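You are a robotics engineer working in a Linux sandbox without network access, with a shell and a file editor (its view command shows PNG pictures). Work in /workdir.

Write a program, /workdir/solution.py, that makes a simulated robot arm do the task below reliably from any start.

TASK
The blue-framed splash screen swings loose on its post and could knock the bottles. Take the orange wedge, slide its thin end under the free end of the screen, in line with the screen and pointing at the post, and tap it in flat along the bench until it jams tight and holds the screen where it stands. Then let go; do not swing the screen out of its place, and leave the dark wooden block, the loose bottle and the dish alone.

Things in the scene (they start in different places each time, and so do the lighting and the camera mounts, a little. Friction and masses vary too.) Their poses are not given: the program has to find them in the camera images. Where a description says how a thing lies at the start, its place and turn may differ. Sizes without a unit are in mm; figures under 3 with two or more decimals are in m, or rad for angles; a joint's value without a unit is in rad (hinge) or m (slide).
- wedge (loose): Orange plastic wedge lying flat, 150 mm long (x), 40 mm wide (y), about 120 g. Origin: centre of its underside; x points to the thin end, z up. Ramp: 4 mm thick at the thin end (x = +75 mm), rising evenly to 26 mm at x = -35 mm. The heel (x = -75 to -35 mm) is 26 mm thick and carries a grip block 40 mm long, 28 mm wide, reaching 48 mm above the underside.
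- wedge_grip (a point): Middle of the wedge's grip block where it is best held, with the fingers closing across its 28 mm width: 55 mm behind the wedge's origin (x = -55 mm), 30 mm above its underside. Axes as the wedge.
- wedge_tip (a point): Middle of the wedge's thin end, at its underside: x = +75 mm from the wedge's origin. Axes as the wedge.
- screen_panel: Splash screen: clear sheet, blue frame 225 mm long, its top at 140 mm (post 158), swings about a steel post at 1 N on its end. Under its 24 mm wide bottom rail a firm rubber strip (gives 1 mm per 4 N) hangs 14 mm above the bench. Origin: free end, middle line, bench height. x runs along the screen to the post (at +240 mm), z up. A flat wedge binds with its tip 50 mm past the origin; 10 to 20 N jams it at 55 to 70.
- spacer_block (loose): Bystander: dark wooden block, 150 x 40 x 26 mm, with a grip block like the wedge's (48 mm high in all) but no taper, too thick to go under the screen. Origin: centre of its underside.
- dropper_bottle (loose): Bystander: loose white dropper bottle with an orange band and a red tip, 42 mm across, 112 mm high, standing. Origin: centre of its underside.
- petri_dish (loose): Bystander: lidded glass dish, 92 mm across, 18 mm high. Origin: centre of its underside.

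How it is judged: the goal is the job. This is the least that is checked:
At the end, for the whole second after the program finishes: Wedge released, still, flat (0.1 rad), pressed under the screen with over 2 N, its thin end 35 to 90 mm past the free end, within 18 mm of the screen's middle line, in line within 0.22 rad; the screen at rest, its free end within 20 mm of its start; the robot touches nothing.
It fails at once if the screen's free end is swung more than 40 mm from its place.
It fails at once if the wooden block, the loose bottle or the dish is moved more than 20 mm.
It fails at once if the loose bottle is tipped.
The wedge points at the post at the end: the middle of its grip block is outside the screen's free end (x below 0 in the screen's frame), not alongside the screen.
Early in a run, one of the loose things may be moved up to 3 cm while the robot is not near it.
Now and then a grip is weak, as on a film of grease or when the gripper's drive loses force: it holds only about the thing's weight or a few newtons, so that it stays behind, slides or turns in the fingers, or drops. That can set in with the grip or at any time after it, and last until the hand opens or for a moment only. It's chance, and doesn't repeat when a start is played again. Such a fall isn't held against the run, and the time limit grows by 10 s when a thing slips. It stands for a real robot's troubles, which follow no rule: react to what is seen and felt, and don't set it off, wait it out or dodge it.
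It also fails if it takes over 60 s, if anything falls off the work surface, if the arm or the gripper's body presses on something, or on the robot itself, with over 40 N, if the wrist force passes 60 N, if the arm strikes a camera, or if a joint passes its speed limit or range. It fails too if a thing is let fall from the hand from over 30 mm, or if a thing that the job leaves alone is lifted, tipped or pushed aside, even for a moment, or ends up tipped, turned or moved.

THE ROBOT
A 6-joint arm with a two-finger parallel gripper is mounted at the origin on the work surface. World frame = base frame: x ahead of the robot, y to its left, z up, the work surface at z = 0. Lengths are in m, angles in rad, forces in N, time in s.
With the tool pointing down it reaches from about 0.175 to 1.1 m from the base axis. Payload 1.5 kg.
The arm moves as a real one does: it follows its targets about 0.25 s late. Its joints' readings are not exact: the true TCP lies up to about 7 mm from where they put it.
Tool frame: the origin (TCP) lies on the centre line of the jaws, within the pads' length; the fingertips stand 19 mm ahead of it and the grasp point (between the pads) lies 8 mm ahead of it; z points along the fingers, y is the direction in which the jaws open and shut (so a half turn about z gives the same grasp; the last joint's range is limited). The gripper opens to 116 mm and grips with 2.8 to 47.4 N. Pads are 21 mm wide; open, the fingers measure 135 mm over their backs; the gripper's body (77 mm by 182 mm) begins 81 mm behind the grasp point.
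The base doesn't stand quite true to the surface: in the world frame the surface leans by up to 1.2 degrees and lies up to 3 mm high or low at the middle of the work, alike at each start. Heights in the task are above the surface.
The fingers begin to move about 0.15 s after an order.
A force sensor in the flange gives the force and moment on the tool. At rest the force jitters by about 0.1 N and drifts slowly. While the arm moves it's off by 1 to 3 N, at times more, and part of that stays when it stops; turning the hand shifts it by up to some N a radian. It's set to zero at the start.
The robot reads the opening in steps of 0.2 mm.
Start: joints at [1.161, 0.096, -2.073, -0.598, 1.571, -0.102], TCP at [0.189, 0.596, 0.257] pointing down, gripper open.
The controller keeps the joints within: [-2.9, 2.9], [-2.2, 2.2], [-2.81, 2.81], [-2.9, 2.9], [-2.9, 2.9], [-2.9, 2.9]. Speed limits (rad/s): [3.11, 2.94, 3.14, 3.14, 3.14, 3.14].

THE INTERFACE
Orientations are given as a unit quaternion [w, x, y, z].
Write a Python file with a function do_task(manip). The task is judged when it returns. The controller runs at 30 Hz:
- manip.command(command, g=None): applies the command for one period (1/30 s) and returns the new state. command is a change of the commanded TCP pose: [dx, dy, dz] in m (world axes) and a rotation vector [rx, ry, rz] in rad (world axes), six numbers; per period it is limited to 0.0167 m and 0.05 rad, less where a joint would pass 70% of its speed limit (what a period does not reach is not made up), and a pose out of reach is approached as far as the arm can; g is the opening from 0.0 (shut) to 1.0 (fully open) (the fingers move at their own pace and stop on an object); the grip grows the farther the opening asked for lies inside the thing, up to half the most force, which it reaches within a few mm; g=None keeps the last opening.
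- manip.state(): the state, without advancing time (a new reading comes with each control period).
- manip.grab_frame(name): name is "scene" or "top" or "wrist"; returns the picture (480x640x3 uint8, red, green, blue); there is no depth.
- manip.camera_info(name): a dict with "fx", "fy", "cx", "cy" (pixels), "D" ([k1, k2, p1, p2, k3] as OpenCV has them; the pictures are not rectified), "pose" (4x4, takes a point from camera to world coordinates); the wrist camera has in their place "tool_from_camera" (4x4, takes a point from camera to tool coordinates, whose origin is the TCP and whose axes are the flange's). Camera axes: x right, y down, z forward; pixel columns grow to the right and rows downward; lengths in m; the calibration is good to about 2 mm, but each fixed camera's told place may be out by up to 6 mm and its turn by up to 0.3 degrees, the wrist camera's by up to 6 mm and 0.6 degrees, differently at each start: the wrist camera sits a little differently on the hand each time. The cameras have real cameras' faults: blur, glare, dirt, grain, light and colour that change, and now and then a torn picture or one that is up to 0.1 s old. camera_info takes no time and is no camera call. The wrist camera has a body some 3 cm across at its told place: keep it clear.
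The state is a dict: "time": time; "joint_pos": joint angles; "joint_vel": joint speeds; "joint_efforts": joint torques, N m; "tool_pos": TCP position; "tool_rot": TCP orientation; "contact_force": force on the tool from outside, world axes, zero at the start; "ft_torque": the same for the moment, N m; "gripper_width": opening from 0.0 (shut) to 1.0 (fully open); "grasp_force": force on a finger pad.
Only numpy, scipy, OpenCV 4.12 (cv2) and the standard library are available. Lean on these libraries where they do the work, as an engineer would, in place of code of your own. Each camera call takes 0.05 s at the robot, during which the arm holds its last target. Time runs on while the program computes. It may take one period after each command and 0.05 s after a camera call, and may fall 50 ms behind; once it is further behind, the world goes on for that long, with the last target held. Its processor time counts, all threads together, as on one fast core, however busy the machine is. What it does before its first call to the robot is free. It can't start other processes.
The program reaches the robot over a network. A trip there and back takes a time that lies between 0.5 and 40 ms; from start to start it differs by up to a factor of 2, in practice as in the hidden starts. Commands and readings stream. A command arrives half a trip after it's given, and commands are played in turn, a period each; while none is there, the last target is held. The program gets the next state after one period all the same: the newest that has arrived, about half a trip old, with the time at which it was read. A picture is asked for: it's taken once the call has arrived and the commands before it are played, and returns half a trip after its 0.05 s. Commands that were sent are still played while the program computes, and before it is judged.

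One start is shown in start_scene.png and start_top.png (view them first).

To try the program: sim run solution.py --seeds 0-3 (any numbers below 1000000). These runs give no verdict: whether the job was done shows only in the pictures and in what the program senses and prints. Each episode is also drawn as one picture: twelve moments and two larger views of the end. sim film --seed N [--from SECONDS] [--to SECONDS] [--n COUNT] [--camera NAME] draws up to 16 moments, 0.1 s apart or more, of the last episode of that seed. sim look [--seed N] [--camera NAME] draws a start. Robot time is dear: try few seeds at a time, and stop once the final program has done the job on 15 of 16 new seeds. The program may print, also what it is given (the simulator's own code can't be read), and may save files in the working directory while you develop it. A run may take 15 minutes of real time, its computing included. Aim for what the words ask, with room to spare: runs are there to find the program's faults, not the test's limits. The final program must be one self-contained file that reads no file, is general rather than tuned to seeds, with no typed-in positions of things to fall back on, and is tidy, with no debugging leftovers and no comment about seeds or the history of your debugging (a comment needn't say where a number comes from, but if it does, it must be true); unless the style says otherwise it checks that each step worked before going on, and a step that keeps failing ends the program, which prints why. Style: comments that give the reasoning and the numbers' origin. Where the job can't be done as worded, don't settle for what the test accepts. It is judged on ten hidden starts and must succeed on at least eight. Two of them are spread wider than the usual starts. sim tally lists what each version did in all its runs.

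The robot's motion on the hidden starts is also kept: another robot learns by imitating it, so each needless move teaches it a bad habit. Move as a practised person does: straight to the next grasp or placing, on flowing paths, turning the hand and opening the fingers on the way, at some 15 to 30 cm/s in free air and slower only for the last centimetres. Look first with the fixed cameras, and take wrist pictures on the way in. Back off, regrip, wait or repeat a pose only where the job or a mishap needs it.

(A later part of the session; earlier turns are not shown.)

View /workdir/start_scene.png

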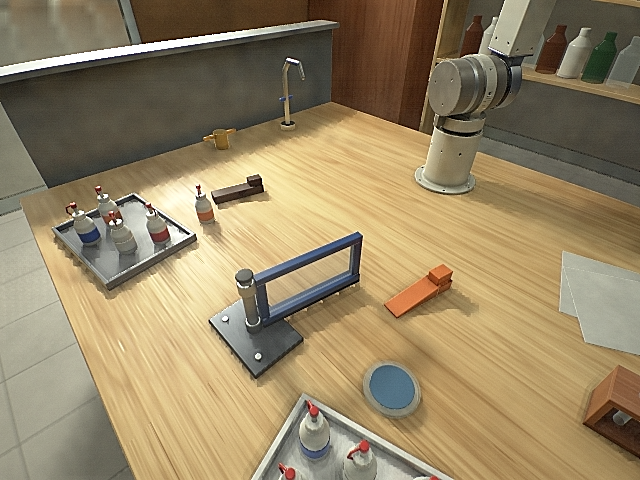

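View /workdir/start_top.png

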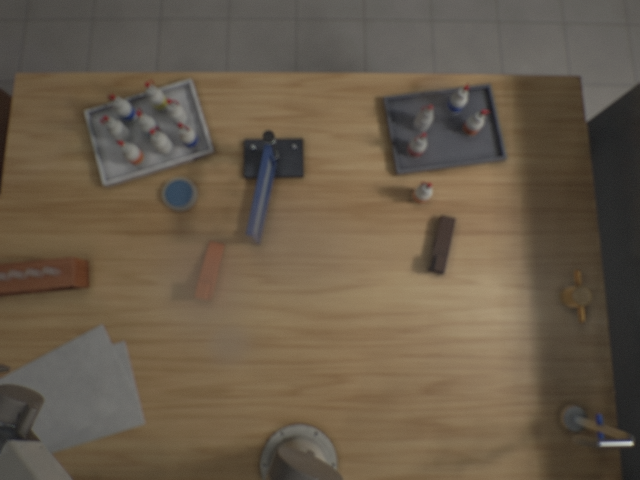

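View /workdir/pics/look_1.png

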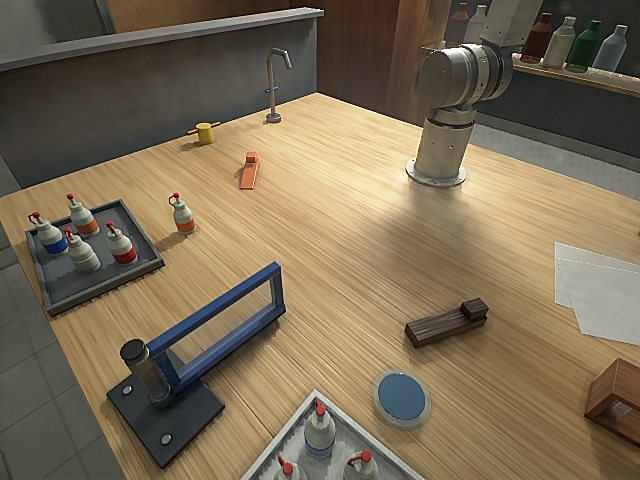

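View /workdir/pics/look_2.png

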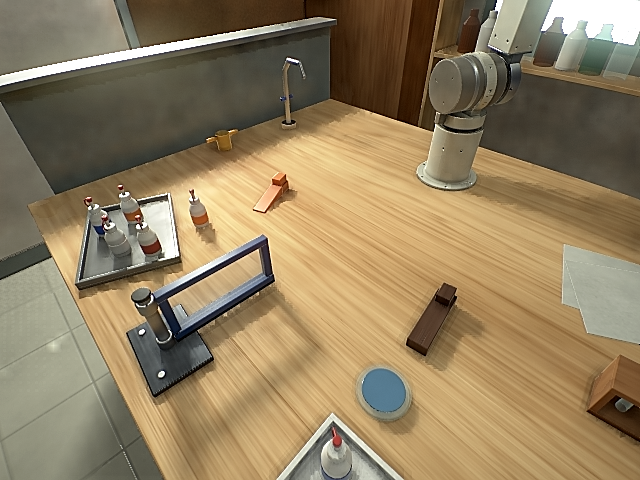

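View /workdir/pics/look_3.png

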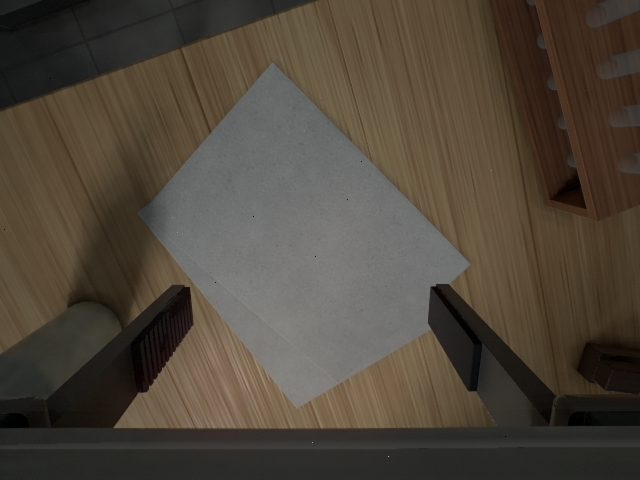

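```bash
cd /workdir; mkdir -p data; cat > cap.py <<'E'
import numpy as np, pickle, os, time
def do_task(manip):
    d={'state':manip.state()}
    for n in ('scene','top','wrist'):
        d[n]=manip.grab_frame(n); d[n+'_info']=manip.camera_info(n)
    d['scene2']=manip.grab_frame('scene'); d['top2']=manip.grab_frame('top')
    i=len([f for f in os.listdir('/workdir/data') if f.startswith('cap')])
    fn='/workdir/data/cap_%d.pkl'%int(abs(d['top_info']['pose'][0][3])*1e9+abs(d['scene_info']['pose'][0][3])*1e9)
    pickle.dump(d,open(fn,'wb'))
    np.set_printoptions(precision=4,suppress=True)
    print(fn)
    if i<1:
        print(d['state']); 
        for n in ('scene','top','wrist'): print(n,d[n+'_info'])
E
time sim run cap.py --seeds 0-11; ls data pics
```

```text
seed 0: ran (1.62 s)
  peaks (forces smoothed over 0.04 s; joint_speed as a share of its limit): {'wrist_N': 0.02, 'joint_speed': 0.0}
  printed:
    /workdir/data/cap_1272738145.pkl
seed 1: ran (1.61 s)
  peaks (forces smoothed over 0.04 s; joint_speed as a share of its limit): {'wrist_N': 0.02, 'joint_speed': 0.0}
  printed:
    /workdir/data/cap_1257617553.pkl
seed 2: ran (1.6 s)
  peaks (forces smoothed over 0.04 s; joint_speed as a share of its limit): {'wrist_N': 0.02, 'joint_speed': 0.0}
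  printed:
    /workdir/data/cap_1284254682.pkl
    {'time': 0.0, 'joint_pos': array([ 1.1605,  0.096 , -2.0738, -0.5975,  1.5708, -0.1025]), 'joint_vel': array([-0.0003, -0.0005,  0.0002,  0.0005,  0.0007, -0.0008]), 'joint_efforts': array([  0.0979, -20.8521,  16.3146,  -2.371 ,  -0.0045,  -0.0077]), 'tool_pos': array([0.1892, 0.5952, 0.2567]), 'tool_rot': array([ 0.0004,  0.8071,  0.5904, -0.0007]), 'contact_force': array([0., 0., 0.]), 'ft_torque': array([-0.0002,  0.0014,  0.0011]), 'grasp_force': 0.0, 'gripper_width': 1.0006033442509914}
    scene {'fx': 337.83, 'fy': 336.92, 'cx': 316.53, 'cy': 232.51, 'D': array([ 0.057, -0.05 ,  0.   ,  0.   ,  0.   ]), 'pose': array([[-0.7273,  0.4572, -0.5119,  0.9563],
           [ 0.6862,  0.4687, -0.5563,  0.4223],
           [-0.0144, -0.7559, -0.6546,  0.5867],
           [ 0.    ,  0.    ,  0.    ,  1.    ]])}
    top {'fx': 463.1133333333333, 'fy': 462.9133333333333, 'cx': 319.70666666666665, 'cy': 245.05999999999997, 'D': array([-0.0074, -0.0532, -0.0006,  0.    ,  0.0362]), 'pose': array([[ 0.0119, -0.9856,  0.1688,  0.3279],
           [-0.9998, -0.0143, -0.0131, -0.0295],
           [ 0.0154, -0.1686, -0.9856,  1.2259],
           [ 0.    ,  0.    ,  0.    ,  1.    ]])}
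    wrist {'fx': 393.48, 'fy': 393.06, 'cx': 321.21, 'cy': 242.27, 'D': array([-0.0554,  0.0592, -0.0007,  0.001 , -0.0198]), 'tool_from_camera': array([[ 0.0003, -0.968 , -0.2511,  0.0753],
           [ 1.    ,  0.0002,  0.0003,  0.0007],
           [-0.0003, -0.2511,  0.968 , -0.1612],
           [ 0.    ,  0.    ,  0.    ,  1.    ]])}
seed 3: ran (1.61 s)
  peaks (forces smoothed over 0.04 s; joint_speed as a share of its limit): {'wrist_N': 0.02, 'joint_speed': 0.0}
  printed:
    /workdir/data/cap_1298154907.pkl
seed 4: ran (1.6 s)
  peaks (forces smoothed over 0.04 s; joint_speed as a share of its limit): {'wrist_N': 0.02, 'joint_speed': 0.0}
  printed:
    /workdir/data/cap_1272044838.pkl
seed 5: ran (1.62 s)
  peaks (forces smoothed over 0.04 s; joint_speed as a share of its limit): {'wrist_N': 0.02, 'joint_speed': 0.0}
  printed:
    /workdir/data/cap_1272557997.pkl
seed 6: ran (1.61 s)
  peaks (forces smoothed over 0.04 s; joint_speed as a share of its limit): {'wrist_N': 0.02, 'joint_speed': 0.0}
  printed:
    /workdir/data/cap_1294897799.pkl
seed 7: ran (1.61 s)
  peaks (forces smoothed over 0.04 s; joint_speed as a share of its limit): {'wrist_N': 0.02, 'joint_speed': 0.0}
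  printed:
    /workdir/data/cap_1245924906.pkl
seed 8: ran (1.59 s)
  peaks (forces smoothed over 0.04 s; joint_speed as a share of its limit): {'wrist_N': 0.02, 'joint_speed': 0.0}
  printed:
    /workdir/data/cap_1317746230.pkl
seed 9: ran (1.62 s)
  peaks (forces smoothed over 0.04 s; joint_speed as a share of its limit): {'wrist_N': 0.02, 'joint_speed': 0.0}
  printed:
    /workdir/data/cap_1273150351.pkl
seed 10: ran (1.62 s)
  peaks (forces smoothed over 0.04 s; joint_speed as a share of its limit): {'wrist_N': 0.02, 'joint_speed': 0.0}
  printed:
    /workdir/data/cap_1295553204.pkl
seed 11: ran (1.62 s)
  peaks (forces smoothed over 0.04 s; joint_speed as a share of its limit): {'wrist_N': 0.02, 'joint_speed': 0.0}
  printed:
    /workdir/data/cap_1256850719.pkl
12 run
data:
cap_1245924906.pkl
cap_1256850719.pkl
cap_1257617553.pkl
cap_1272044838.pkl
cap_1272557997.pkl
cap_1272738145.pkl
cap_1273150351.pkl
cap_1284254682.pkl
cap_1294897799.pkl
cap_1295553204.pkl
cap_1298154907.pkl
cap_1317746230.pkl

pics:
look_1.png
look_2.png
look_3.png

real	0m24.250s
user	0m0.042s
sys	0m0.004s
```

```bash
cd /workdir/data; i=0; for f in 1272738145 1257617553 1284254682 1298154907 1272044838 1272557997 1294897799 1245924906 1317746230 1273150351 1295553204 1256850719; do mv cap_$f.pkl s$i.pkl; i=$((i+1)); done; cd ..; cat > m.py <<'E'
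import pickle,cv2,numpy as np
np.set_printoptions(precision=4,suppress=True)
D=[pickle.load(open(f'data/s{i}.pkl','rb')) for i in range(12)]
for n in ('scene','top'):
    im=np.vstack([np.hstack([D[r*3+c][n] for c in range(3)]) for r in range(4)])
    cv2.imwrite(f'm_{n}.png',im[...,::-1])
for d in D: print(d['top_info']['pose'][:3,3],d['scene_info']['pose'][:3,3],d['wrist_info']['tool_from_camera'][:3,3],d['wrist_info']['tool_from_camera'][:3,2],d['state']['tool_pos'],d['top_info']['fx'])
E
python3 m.py
```

View /workdir/m_scene.png

View /workdir/m_top.png

```text
[ 0.3352 -0.0559  1.197 ] [0.9375 0.4146 0.6017] [ 0.0753  0.0006 -0.1612] [-0.2511  0.0003  0.968 ] [0.1892 0.5952 0.2567] 463.1133333333333
[ 0.3167 -0.0459  1.2188] [0.9409 0.3914 0.5646] [ 0.0753  0.0007 -0.1612] [-0.2511  0.0003  0.968 ] [0.1892 0.5952 0.2567] 463.1133333333333
[ 0.3279 -0.0295  1.2259] [0.9563 0.4223 0.5867] [ 0.0753  0.0007 -0.1612] [-0.2511  0.0003  0.968 ] [0.1892 0.5952 0.2567] 463.1133333333333
[ 0.342  -0.0455  1.2245] [0.9561 0.4055 0.5887] [ 0.0753  0.0006 -0.1612] [-0.2511  0.0003  0.968 ] [0.1892 0.5952 0.2567] 463.1133333333333
[ 0.3193 -0.0582  1.2197] [0.9528 0.4305 0.5891] [ 0.0753  0.0007 -0.1612] [-0.2511  0.0003  0.968 ] [0.1892 0.5952 0.2567] 463.1133333333333
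[ 0.3285 -0.0345  1.2087] [0.944  0.4018 0.589 ] [ 0.0753  0.0007 -0.1612] [-0.2511  0.0003  0.968 ] [0.1892 0.5952 0.2567] 463.1133333333333
[ 0.3554 -0.0605  1.2109] [0.9395 0.4072 0.5947] [ 0.0753  0.0007 -0.1612] [-0.2511  0.0003  0.968 ] [0.1892 0.5952 0.2567] 463.1133333333333
[ 0.3159 -0.0545  1.2014] [0.93   0.3996 0.5636] [ 0.0753  0.0007 -0.1612] [-0.2511  0.0003  0.968 ] [0.1892 0.5952 0.2567] 463.1133333333333
[ 0.348  -0.0374  1.2154] [0.9697 0.4136 0.5631] [ 0.0753  0.0007 -0.1612] [-0.2511  0.0003  0.968 ] [0.1892 0.5952 0.2567] 463.1133333333333
[ 0.3279 -0.0463  1.2229] [0.9452 0.422  0.5746] [ 0.0754  0.0007 -0.1612] [-0.2511  0.0003  0.968 ] [0.1892 0.5952 0.2567] 463.1133333333333
[ 0.3544 -0.0535  1.2274] [0.9411 0.4198 0.5861] [ 0.0753  0.0006 -0.1612] [-0.2511  0.0003  0.968 ] [0.1892 0.5952 0.2567] 463.1133333333333
[ 0.3245 -0.0538  1.2286] [0.9323 0.4312 0.5869] [ 0.0753  0.0007 -0.1612] [-0.2511  0.0003  0.968 ] [0.1892 0.5952 0.2567] 463.1133333333333
```

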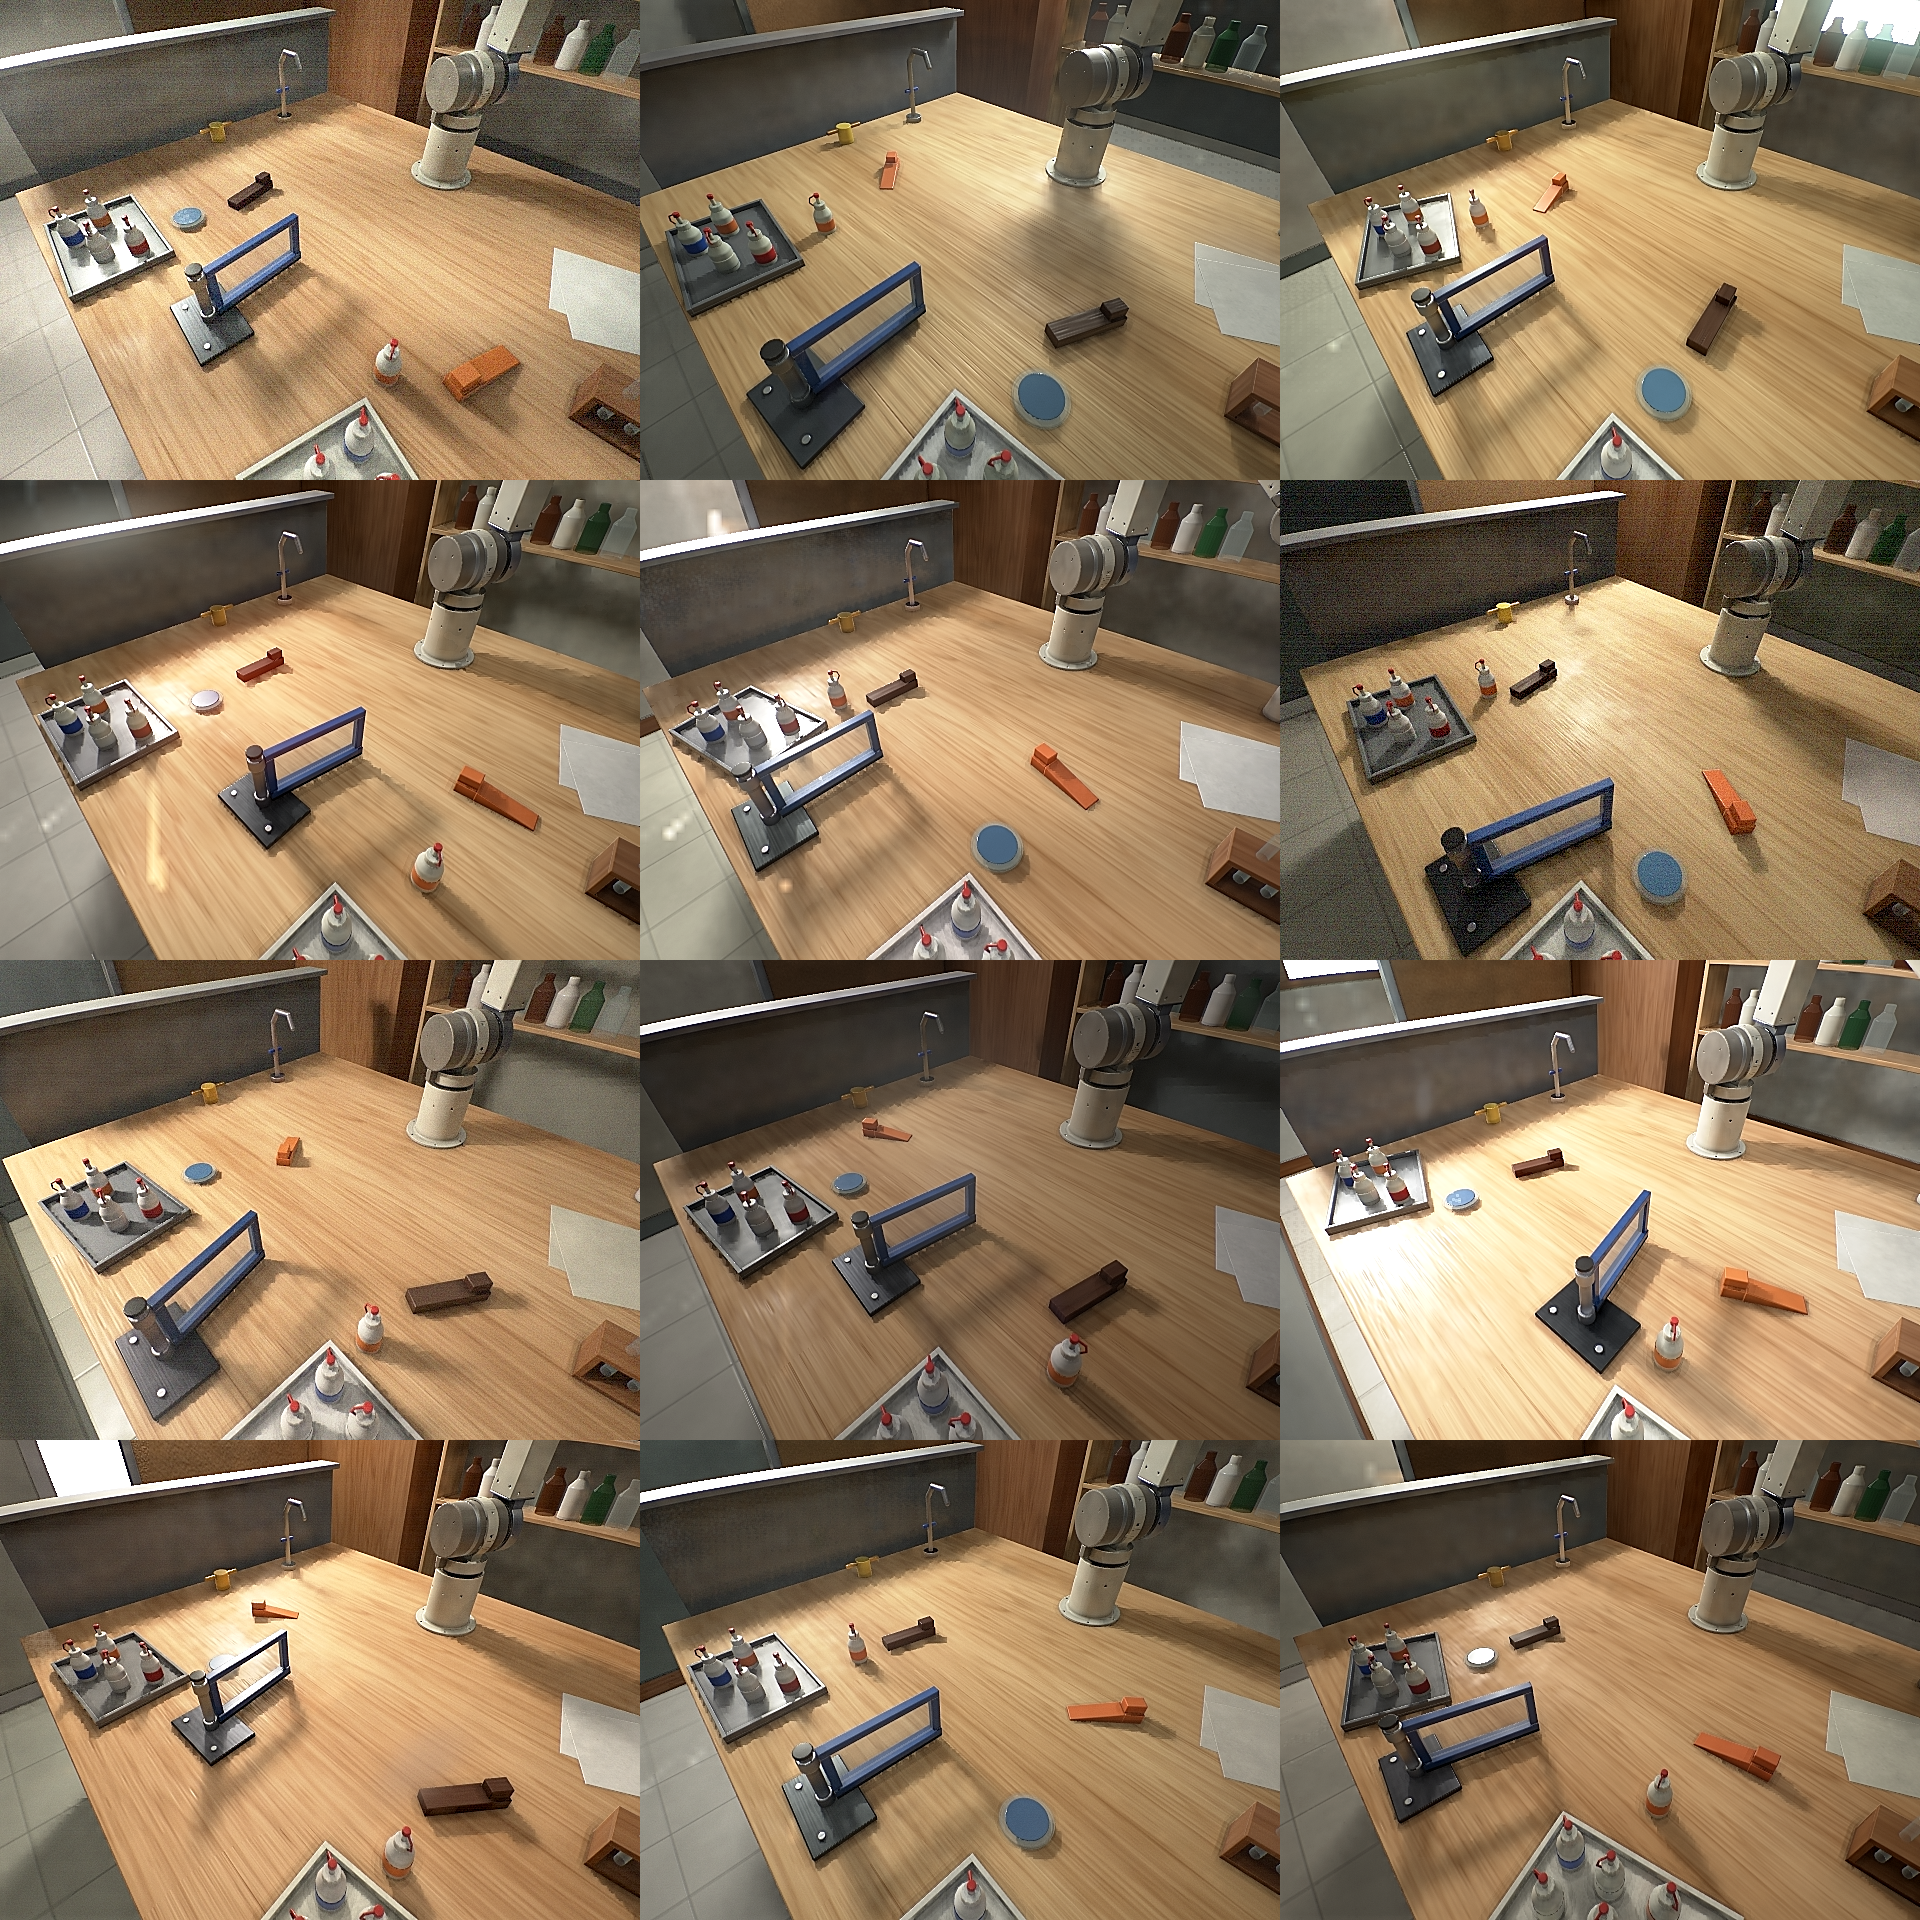

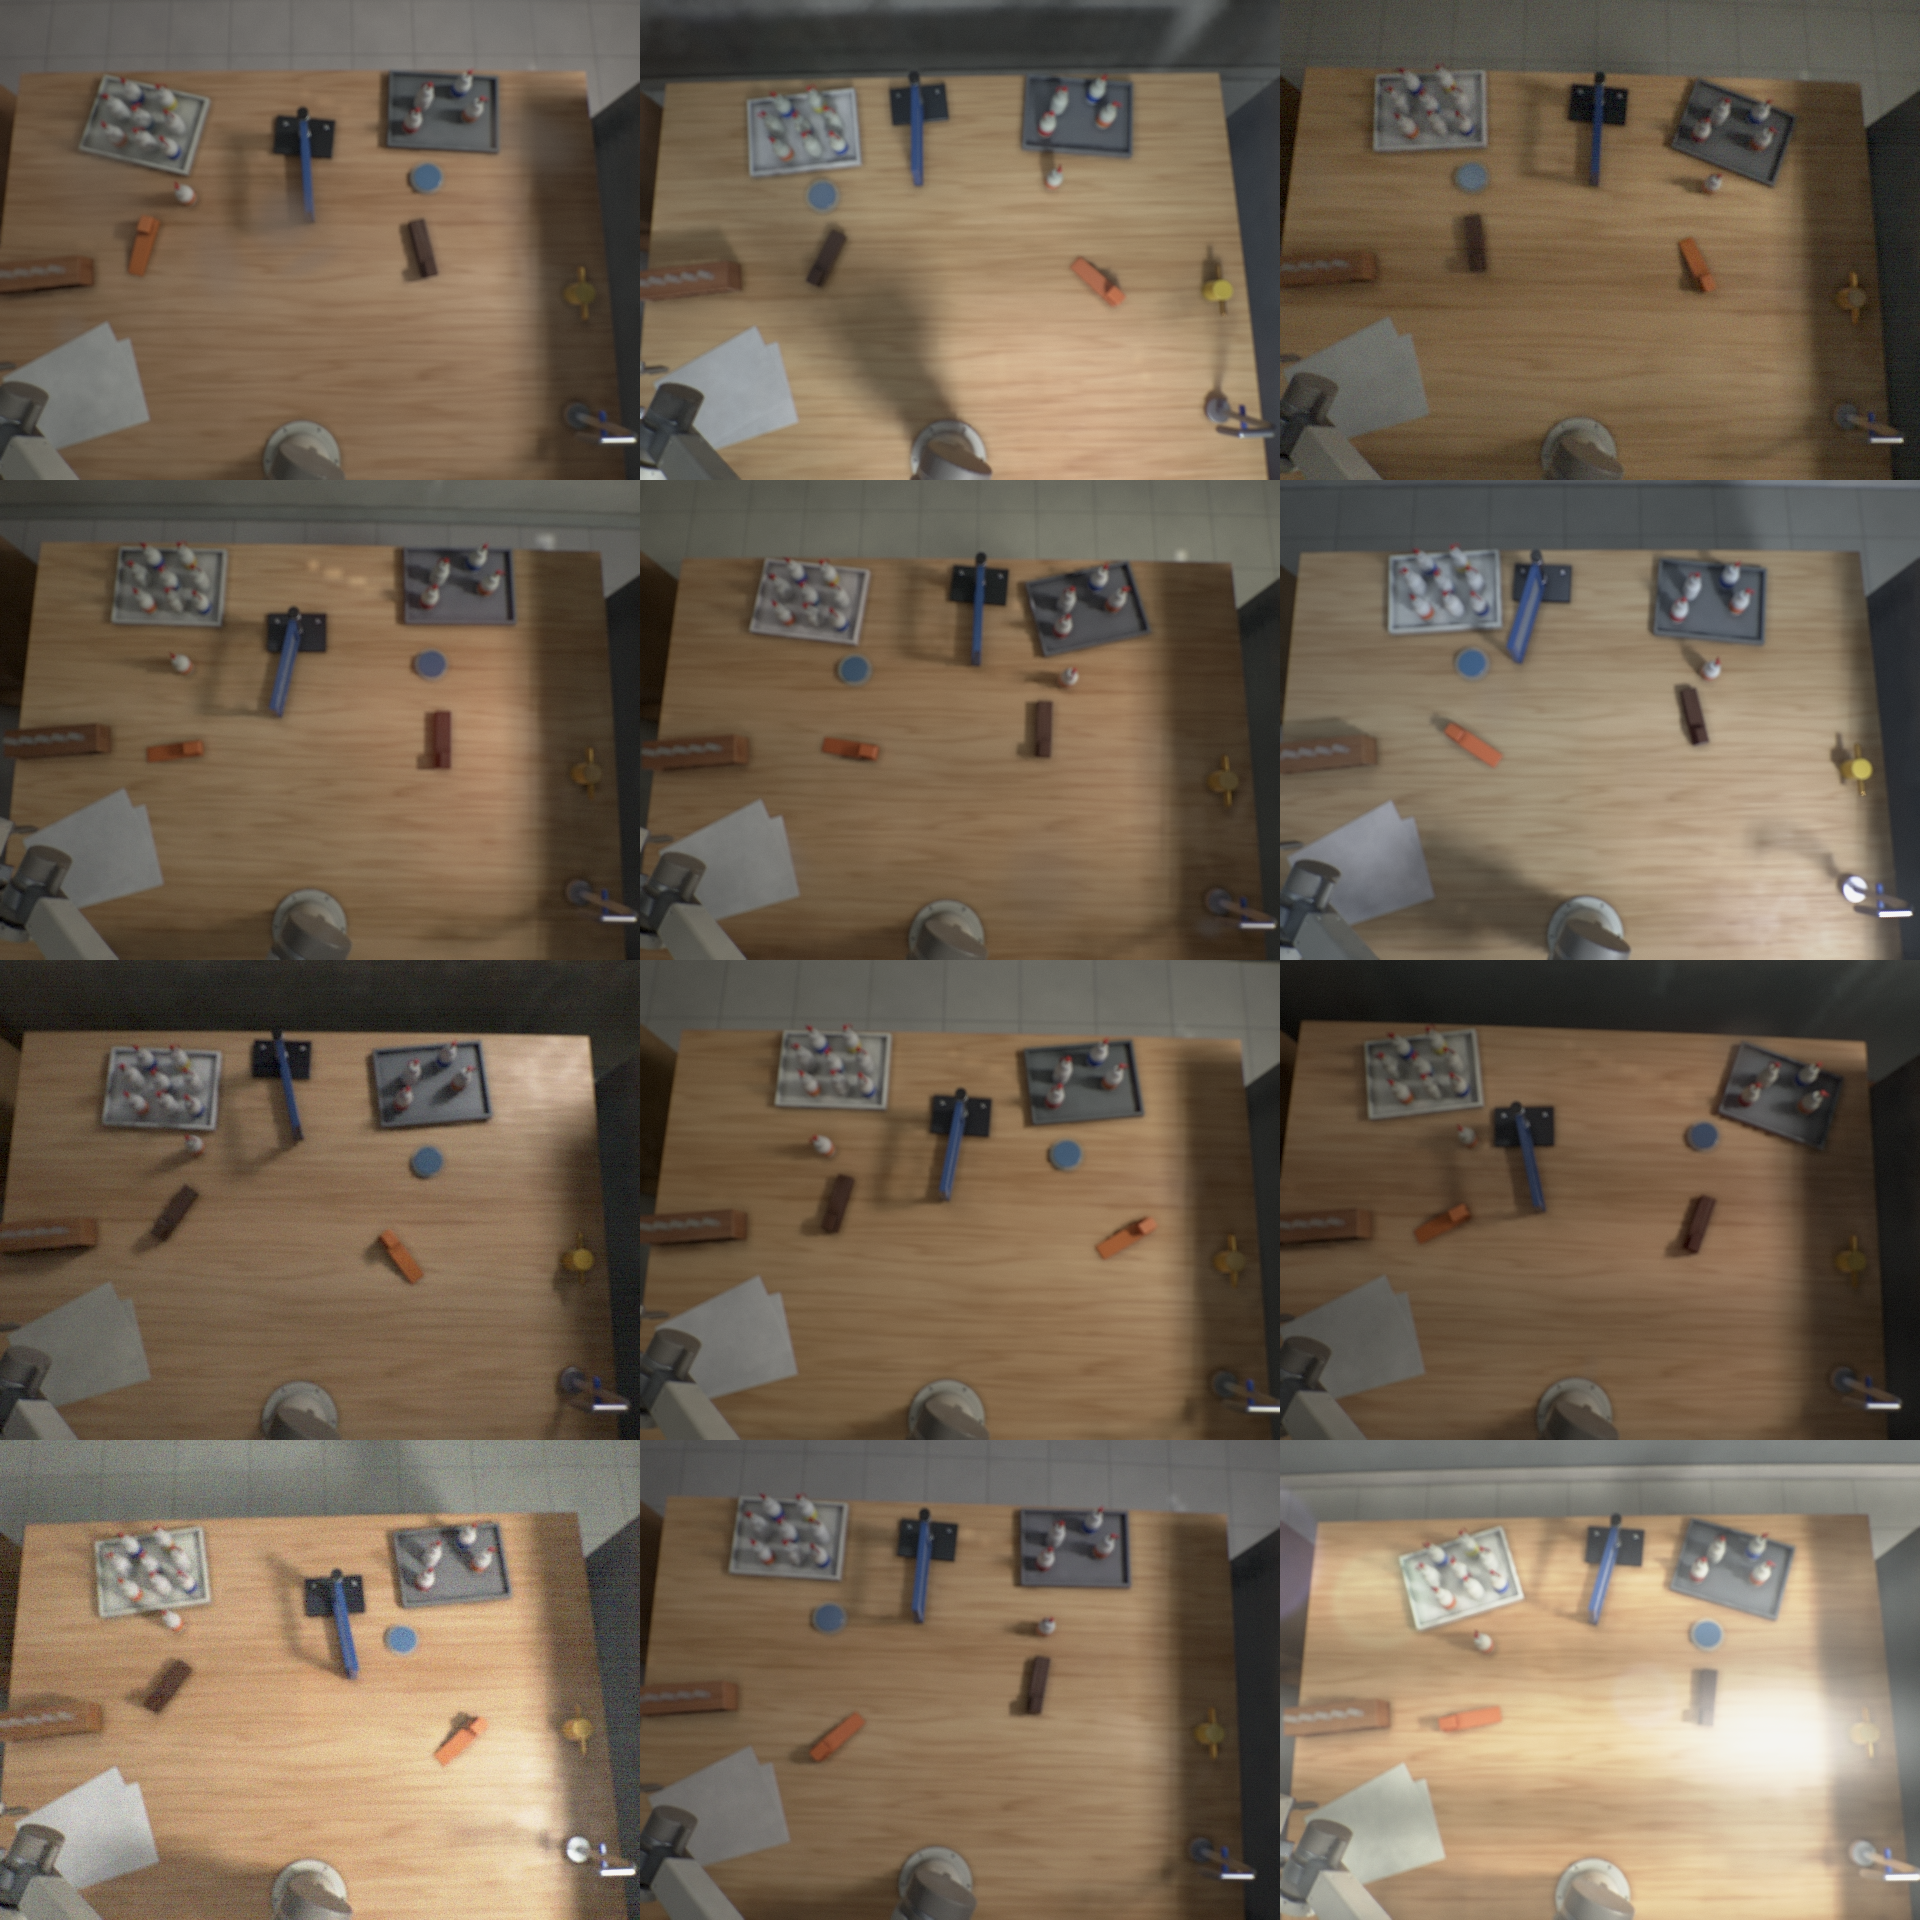

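```bash
cd /workdir; cat > m.py <<'E'
import pickle,cv2,numpy as np
D=[pickle.load(open(f'data/s{i}.pkl','rb')) for i in range(12)]
def crop(i,x,y,w,h,s): return cv2.resize(D[i]['scene'][y:y+h,x:x+w],None,fx=s,fy=s,interpolation=cv2.INTER_CUBIC)
a=np.hstack([crop(1,100,250,200,180,4),crop(10,130,230,200,180,4)])
b=np.hstack([crop(3,445,270,100,90,4),crop(4,375,250,100,90,4),crop(5,400,275,100,90,4),crop(10,420,225,100,90,4)])
cv2.imwrite('m1.png',np.vstack([a,b])[...,::-1])
im=np.vstack([np.hstack([D[r*3+c]['wrist'] for c in range(3)]) for r in range(3)])
cv2.imwrite('m2.png',im[...,::-1])
def f(im):
    l=np.log(cv2.GaussianBlur(im,(0,0),1).astype(np.float32)+12)
    o=(l[...,0]-l[...,1])-0.4*(l[...,1]-l[...,2])
    b=l[...,2]-l[...,0]
    return np.clip(np.dstack([(b+.3)*250,(l[...,0]-l[...,1])*350,o*450]),0,255).astype(np.uint8)
ids=[2,3,5,8,9,11]
cv2.imwrite('m3.png',np.vstack([np.hstack([f(D[i][n]) for i in ids[k:k+3]]) for k in (0,3) for n in ('scene','top')]))
E
python3 m.py
```

View /workdir/m1.png

View /workdir/m2.png

View /workdir/m3.png

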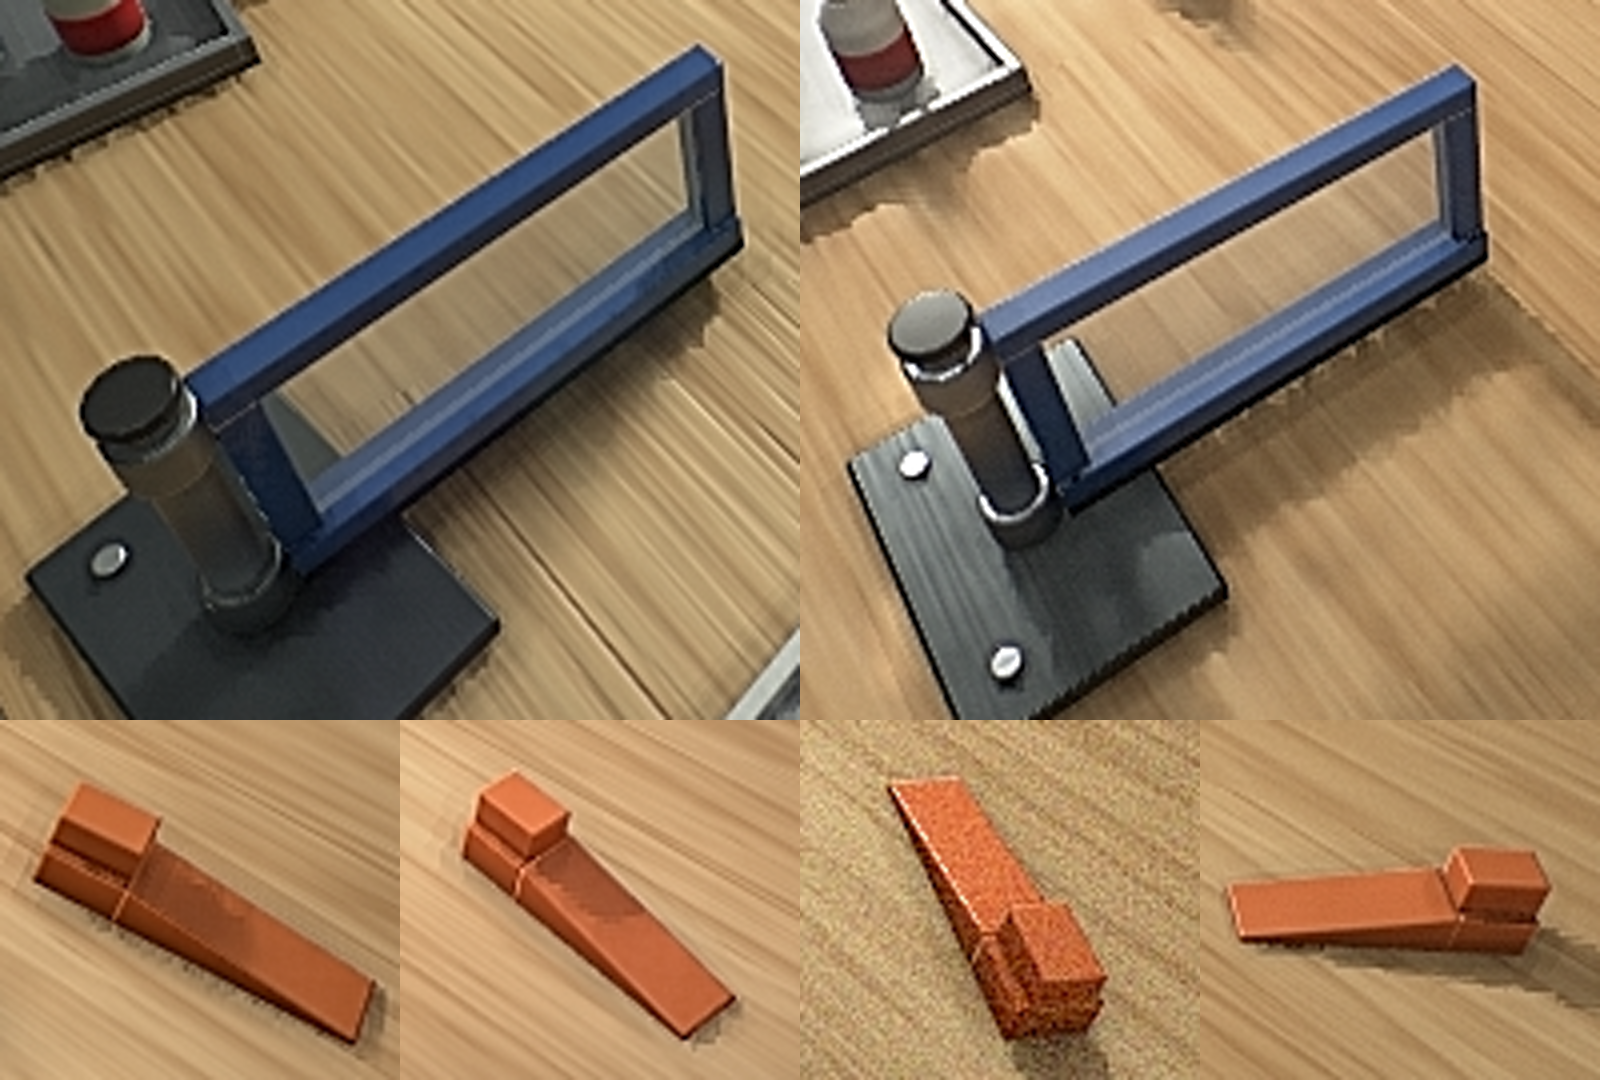

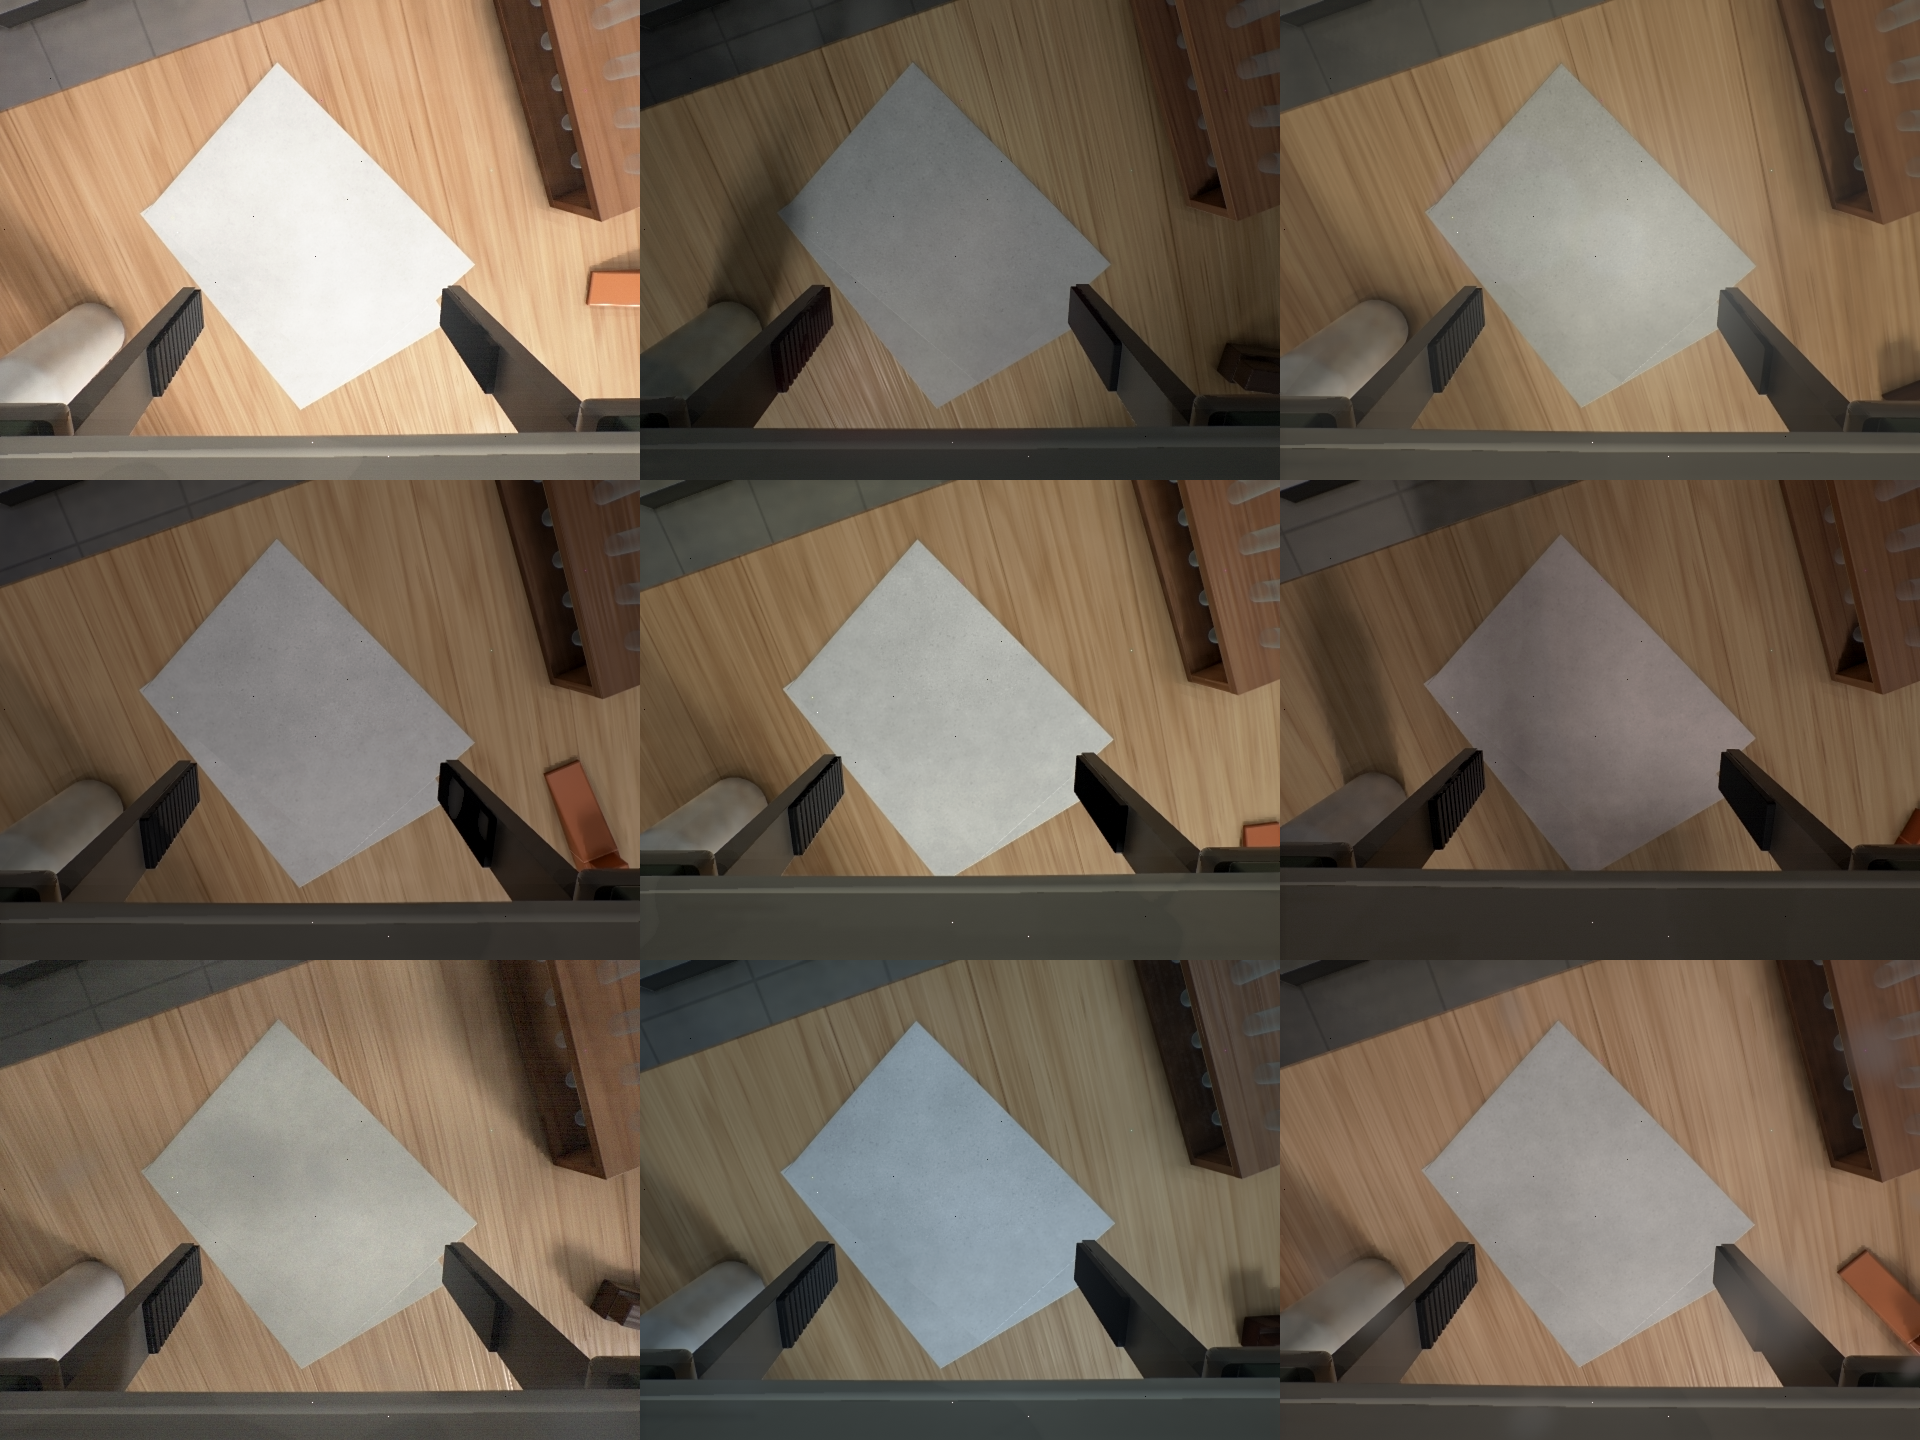

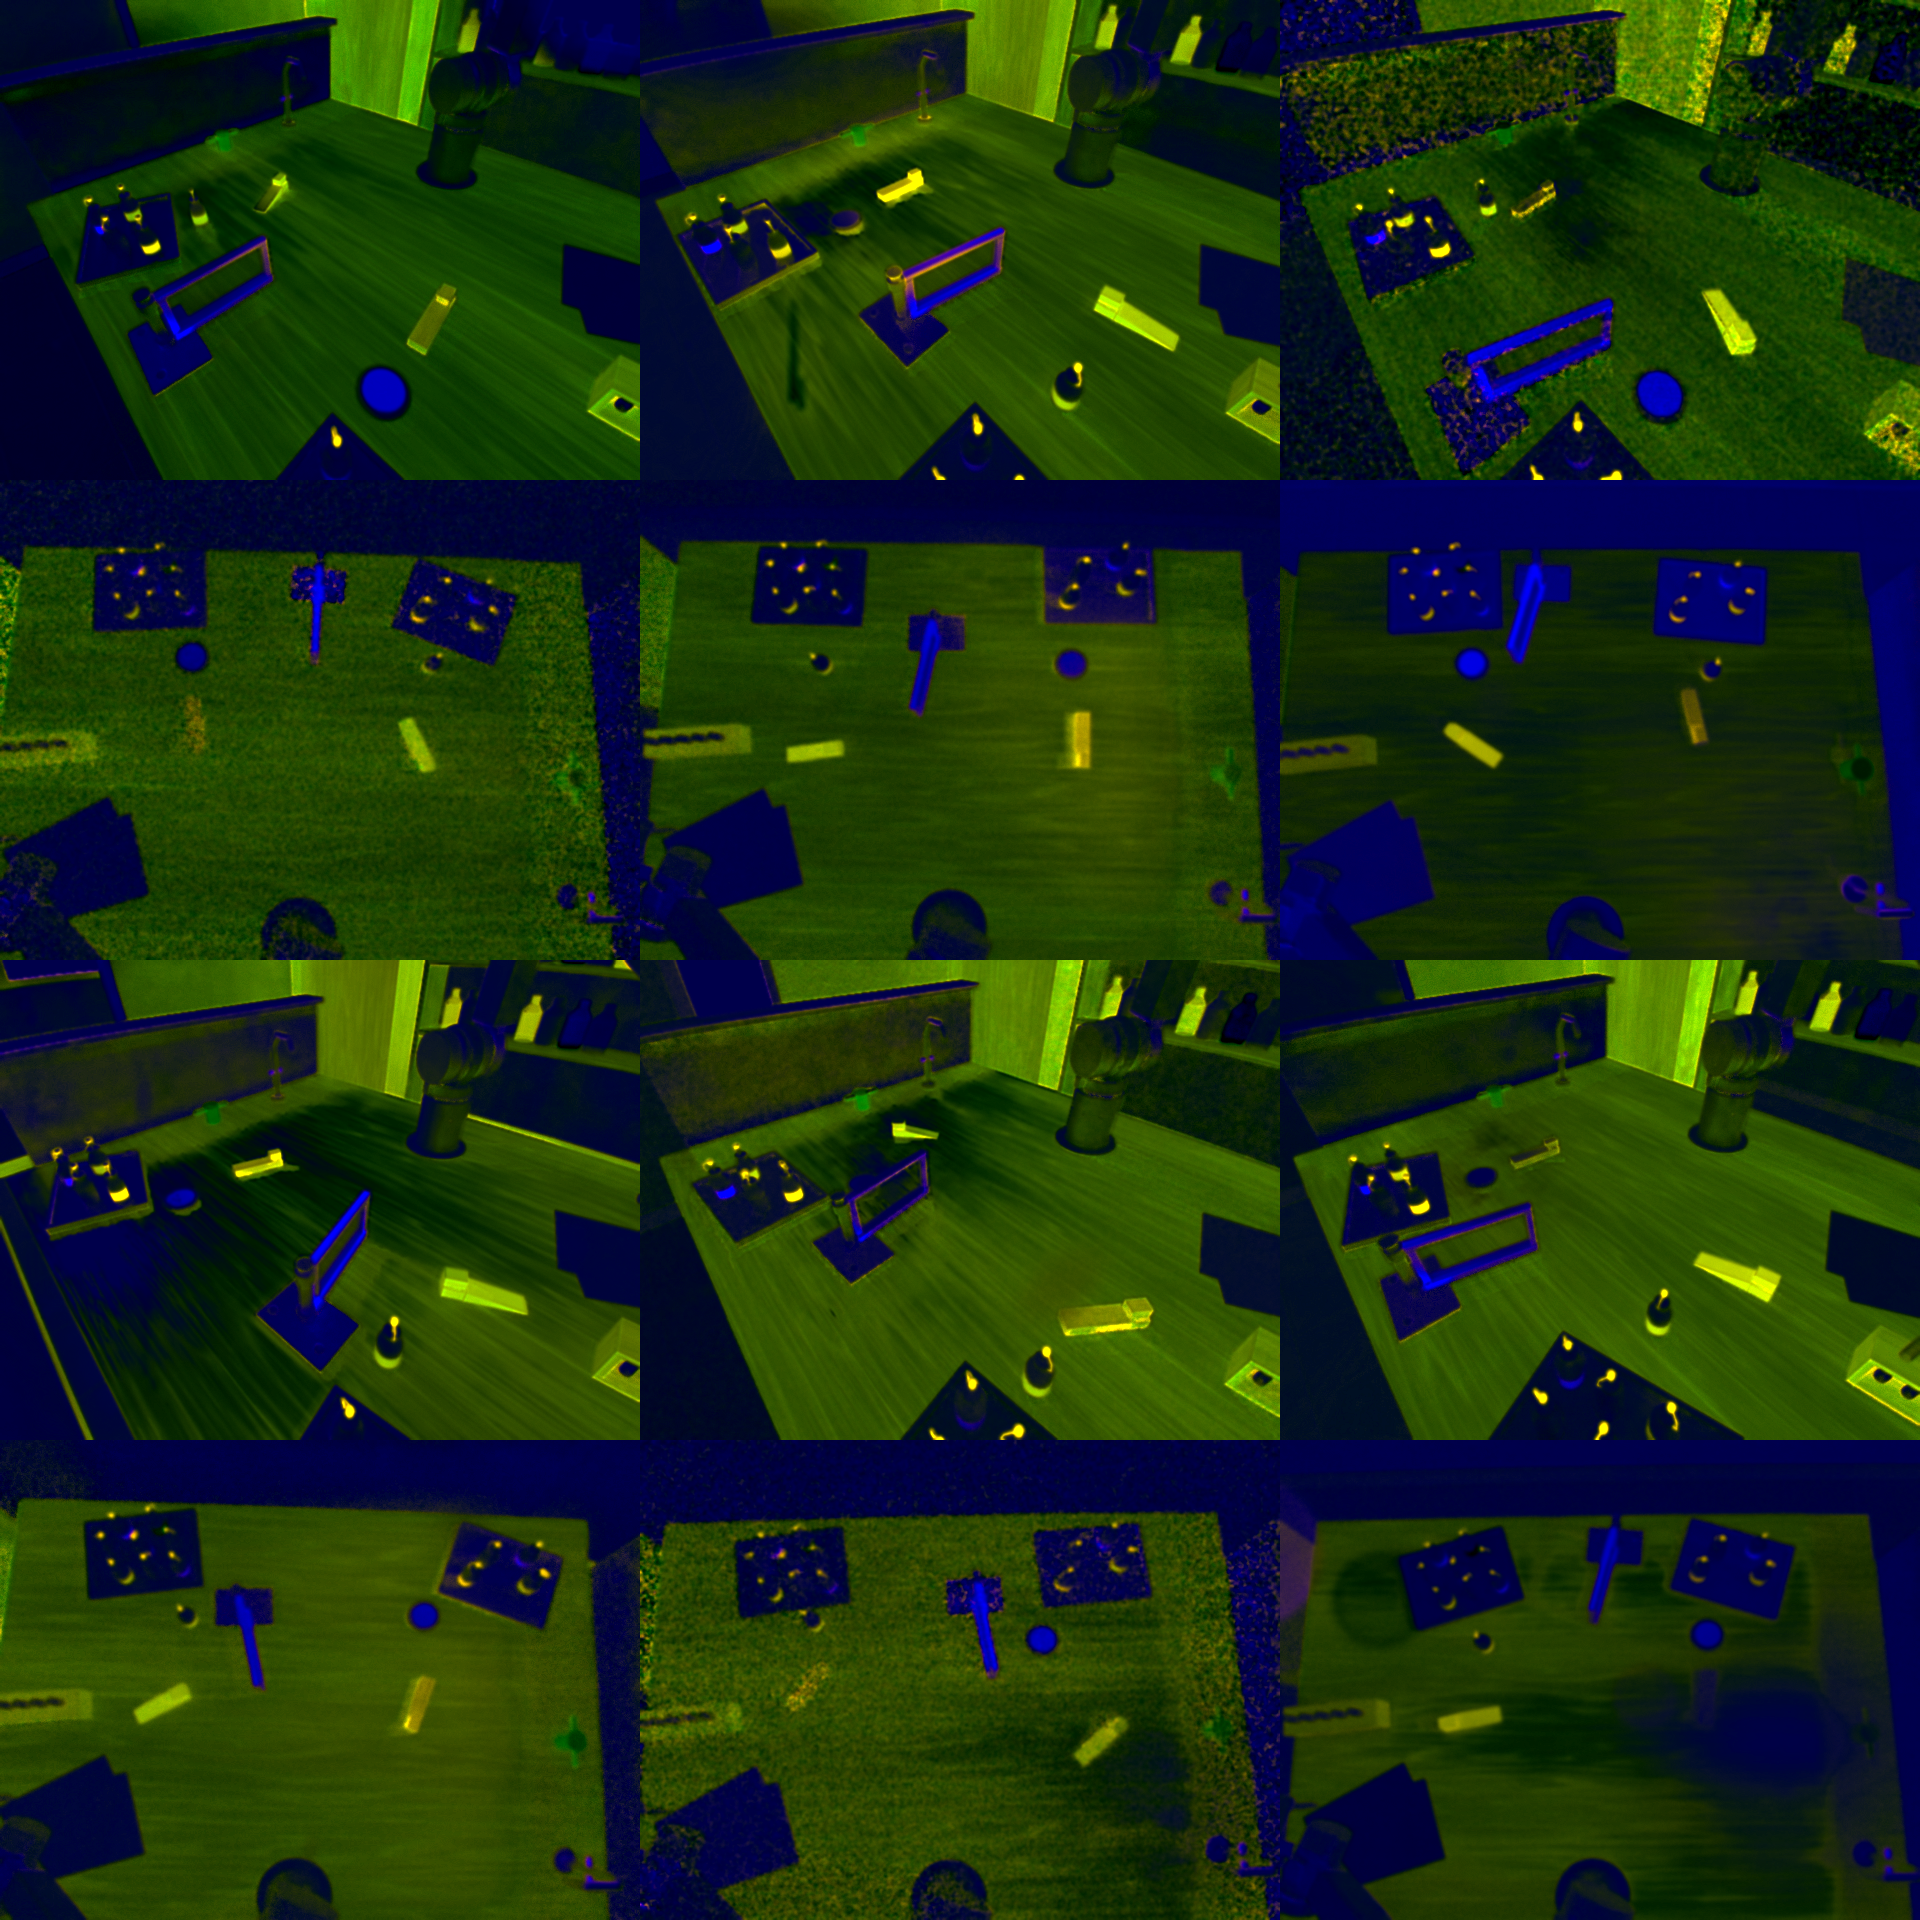

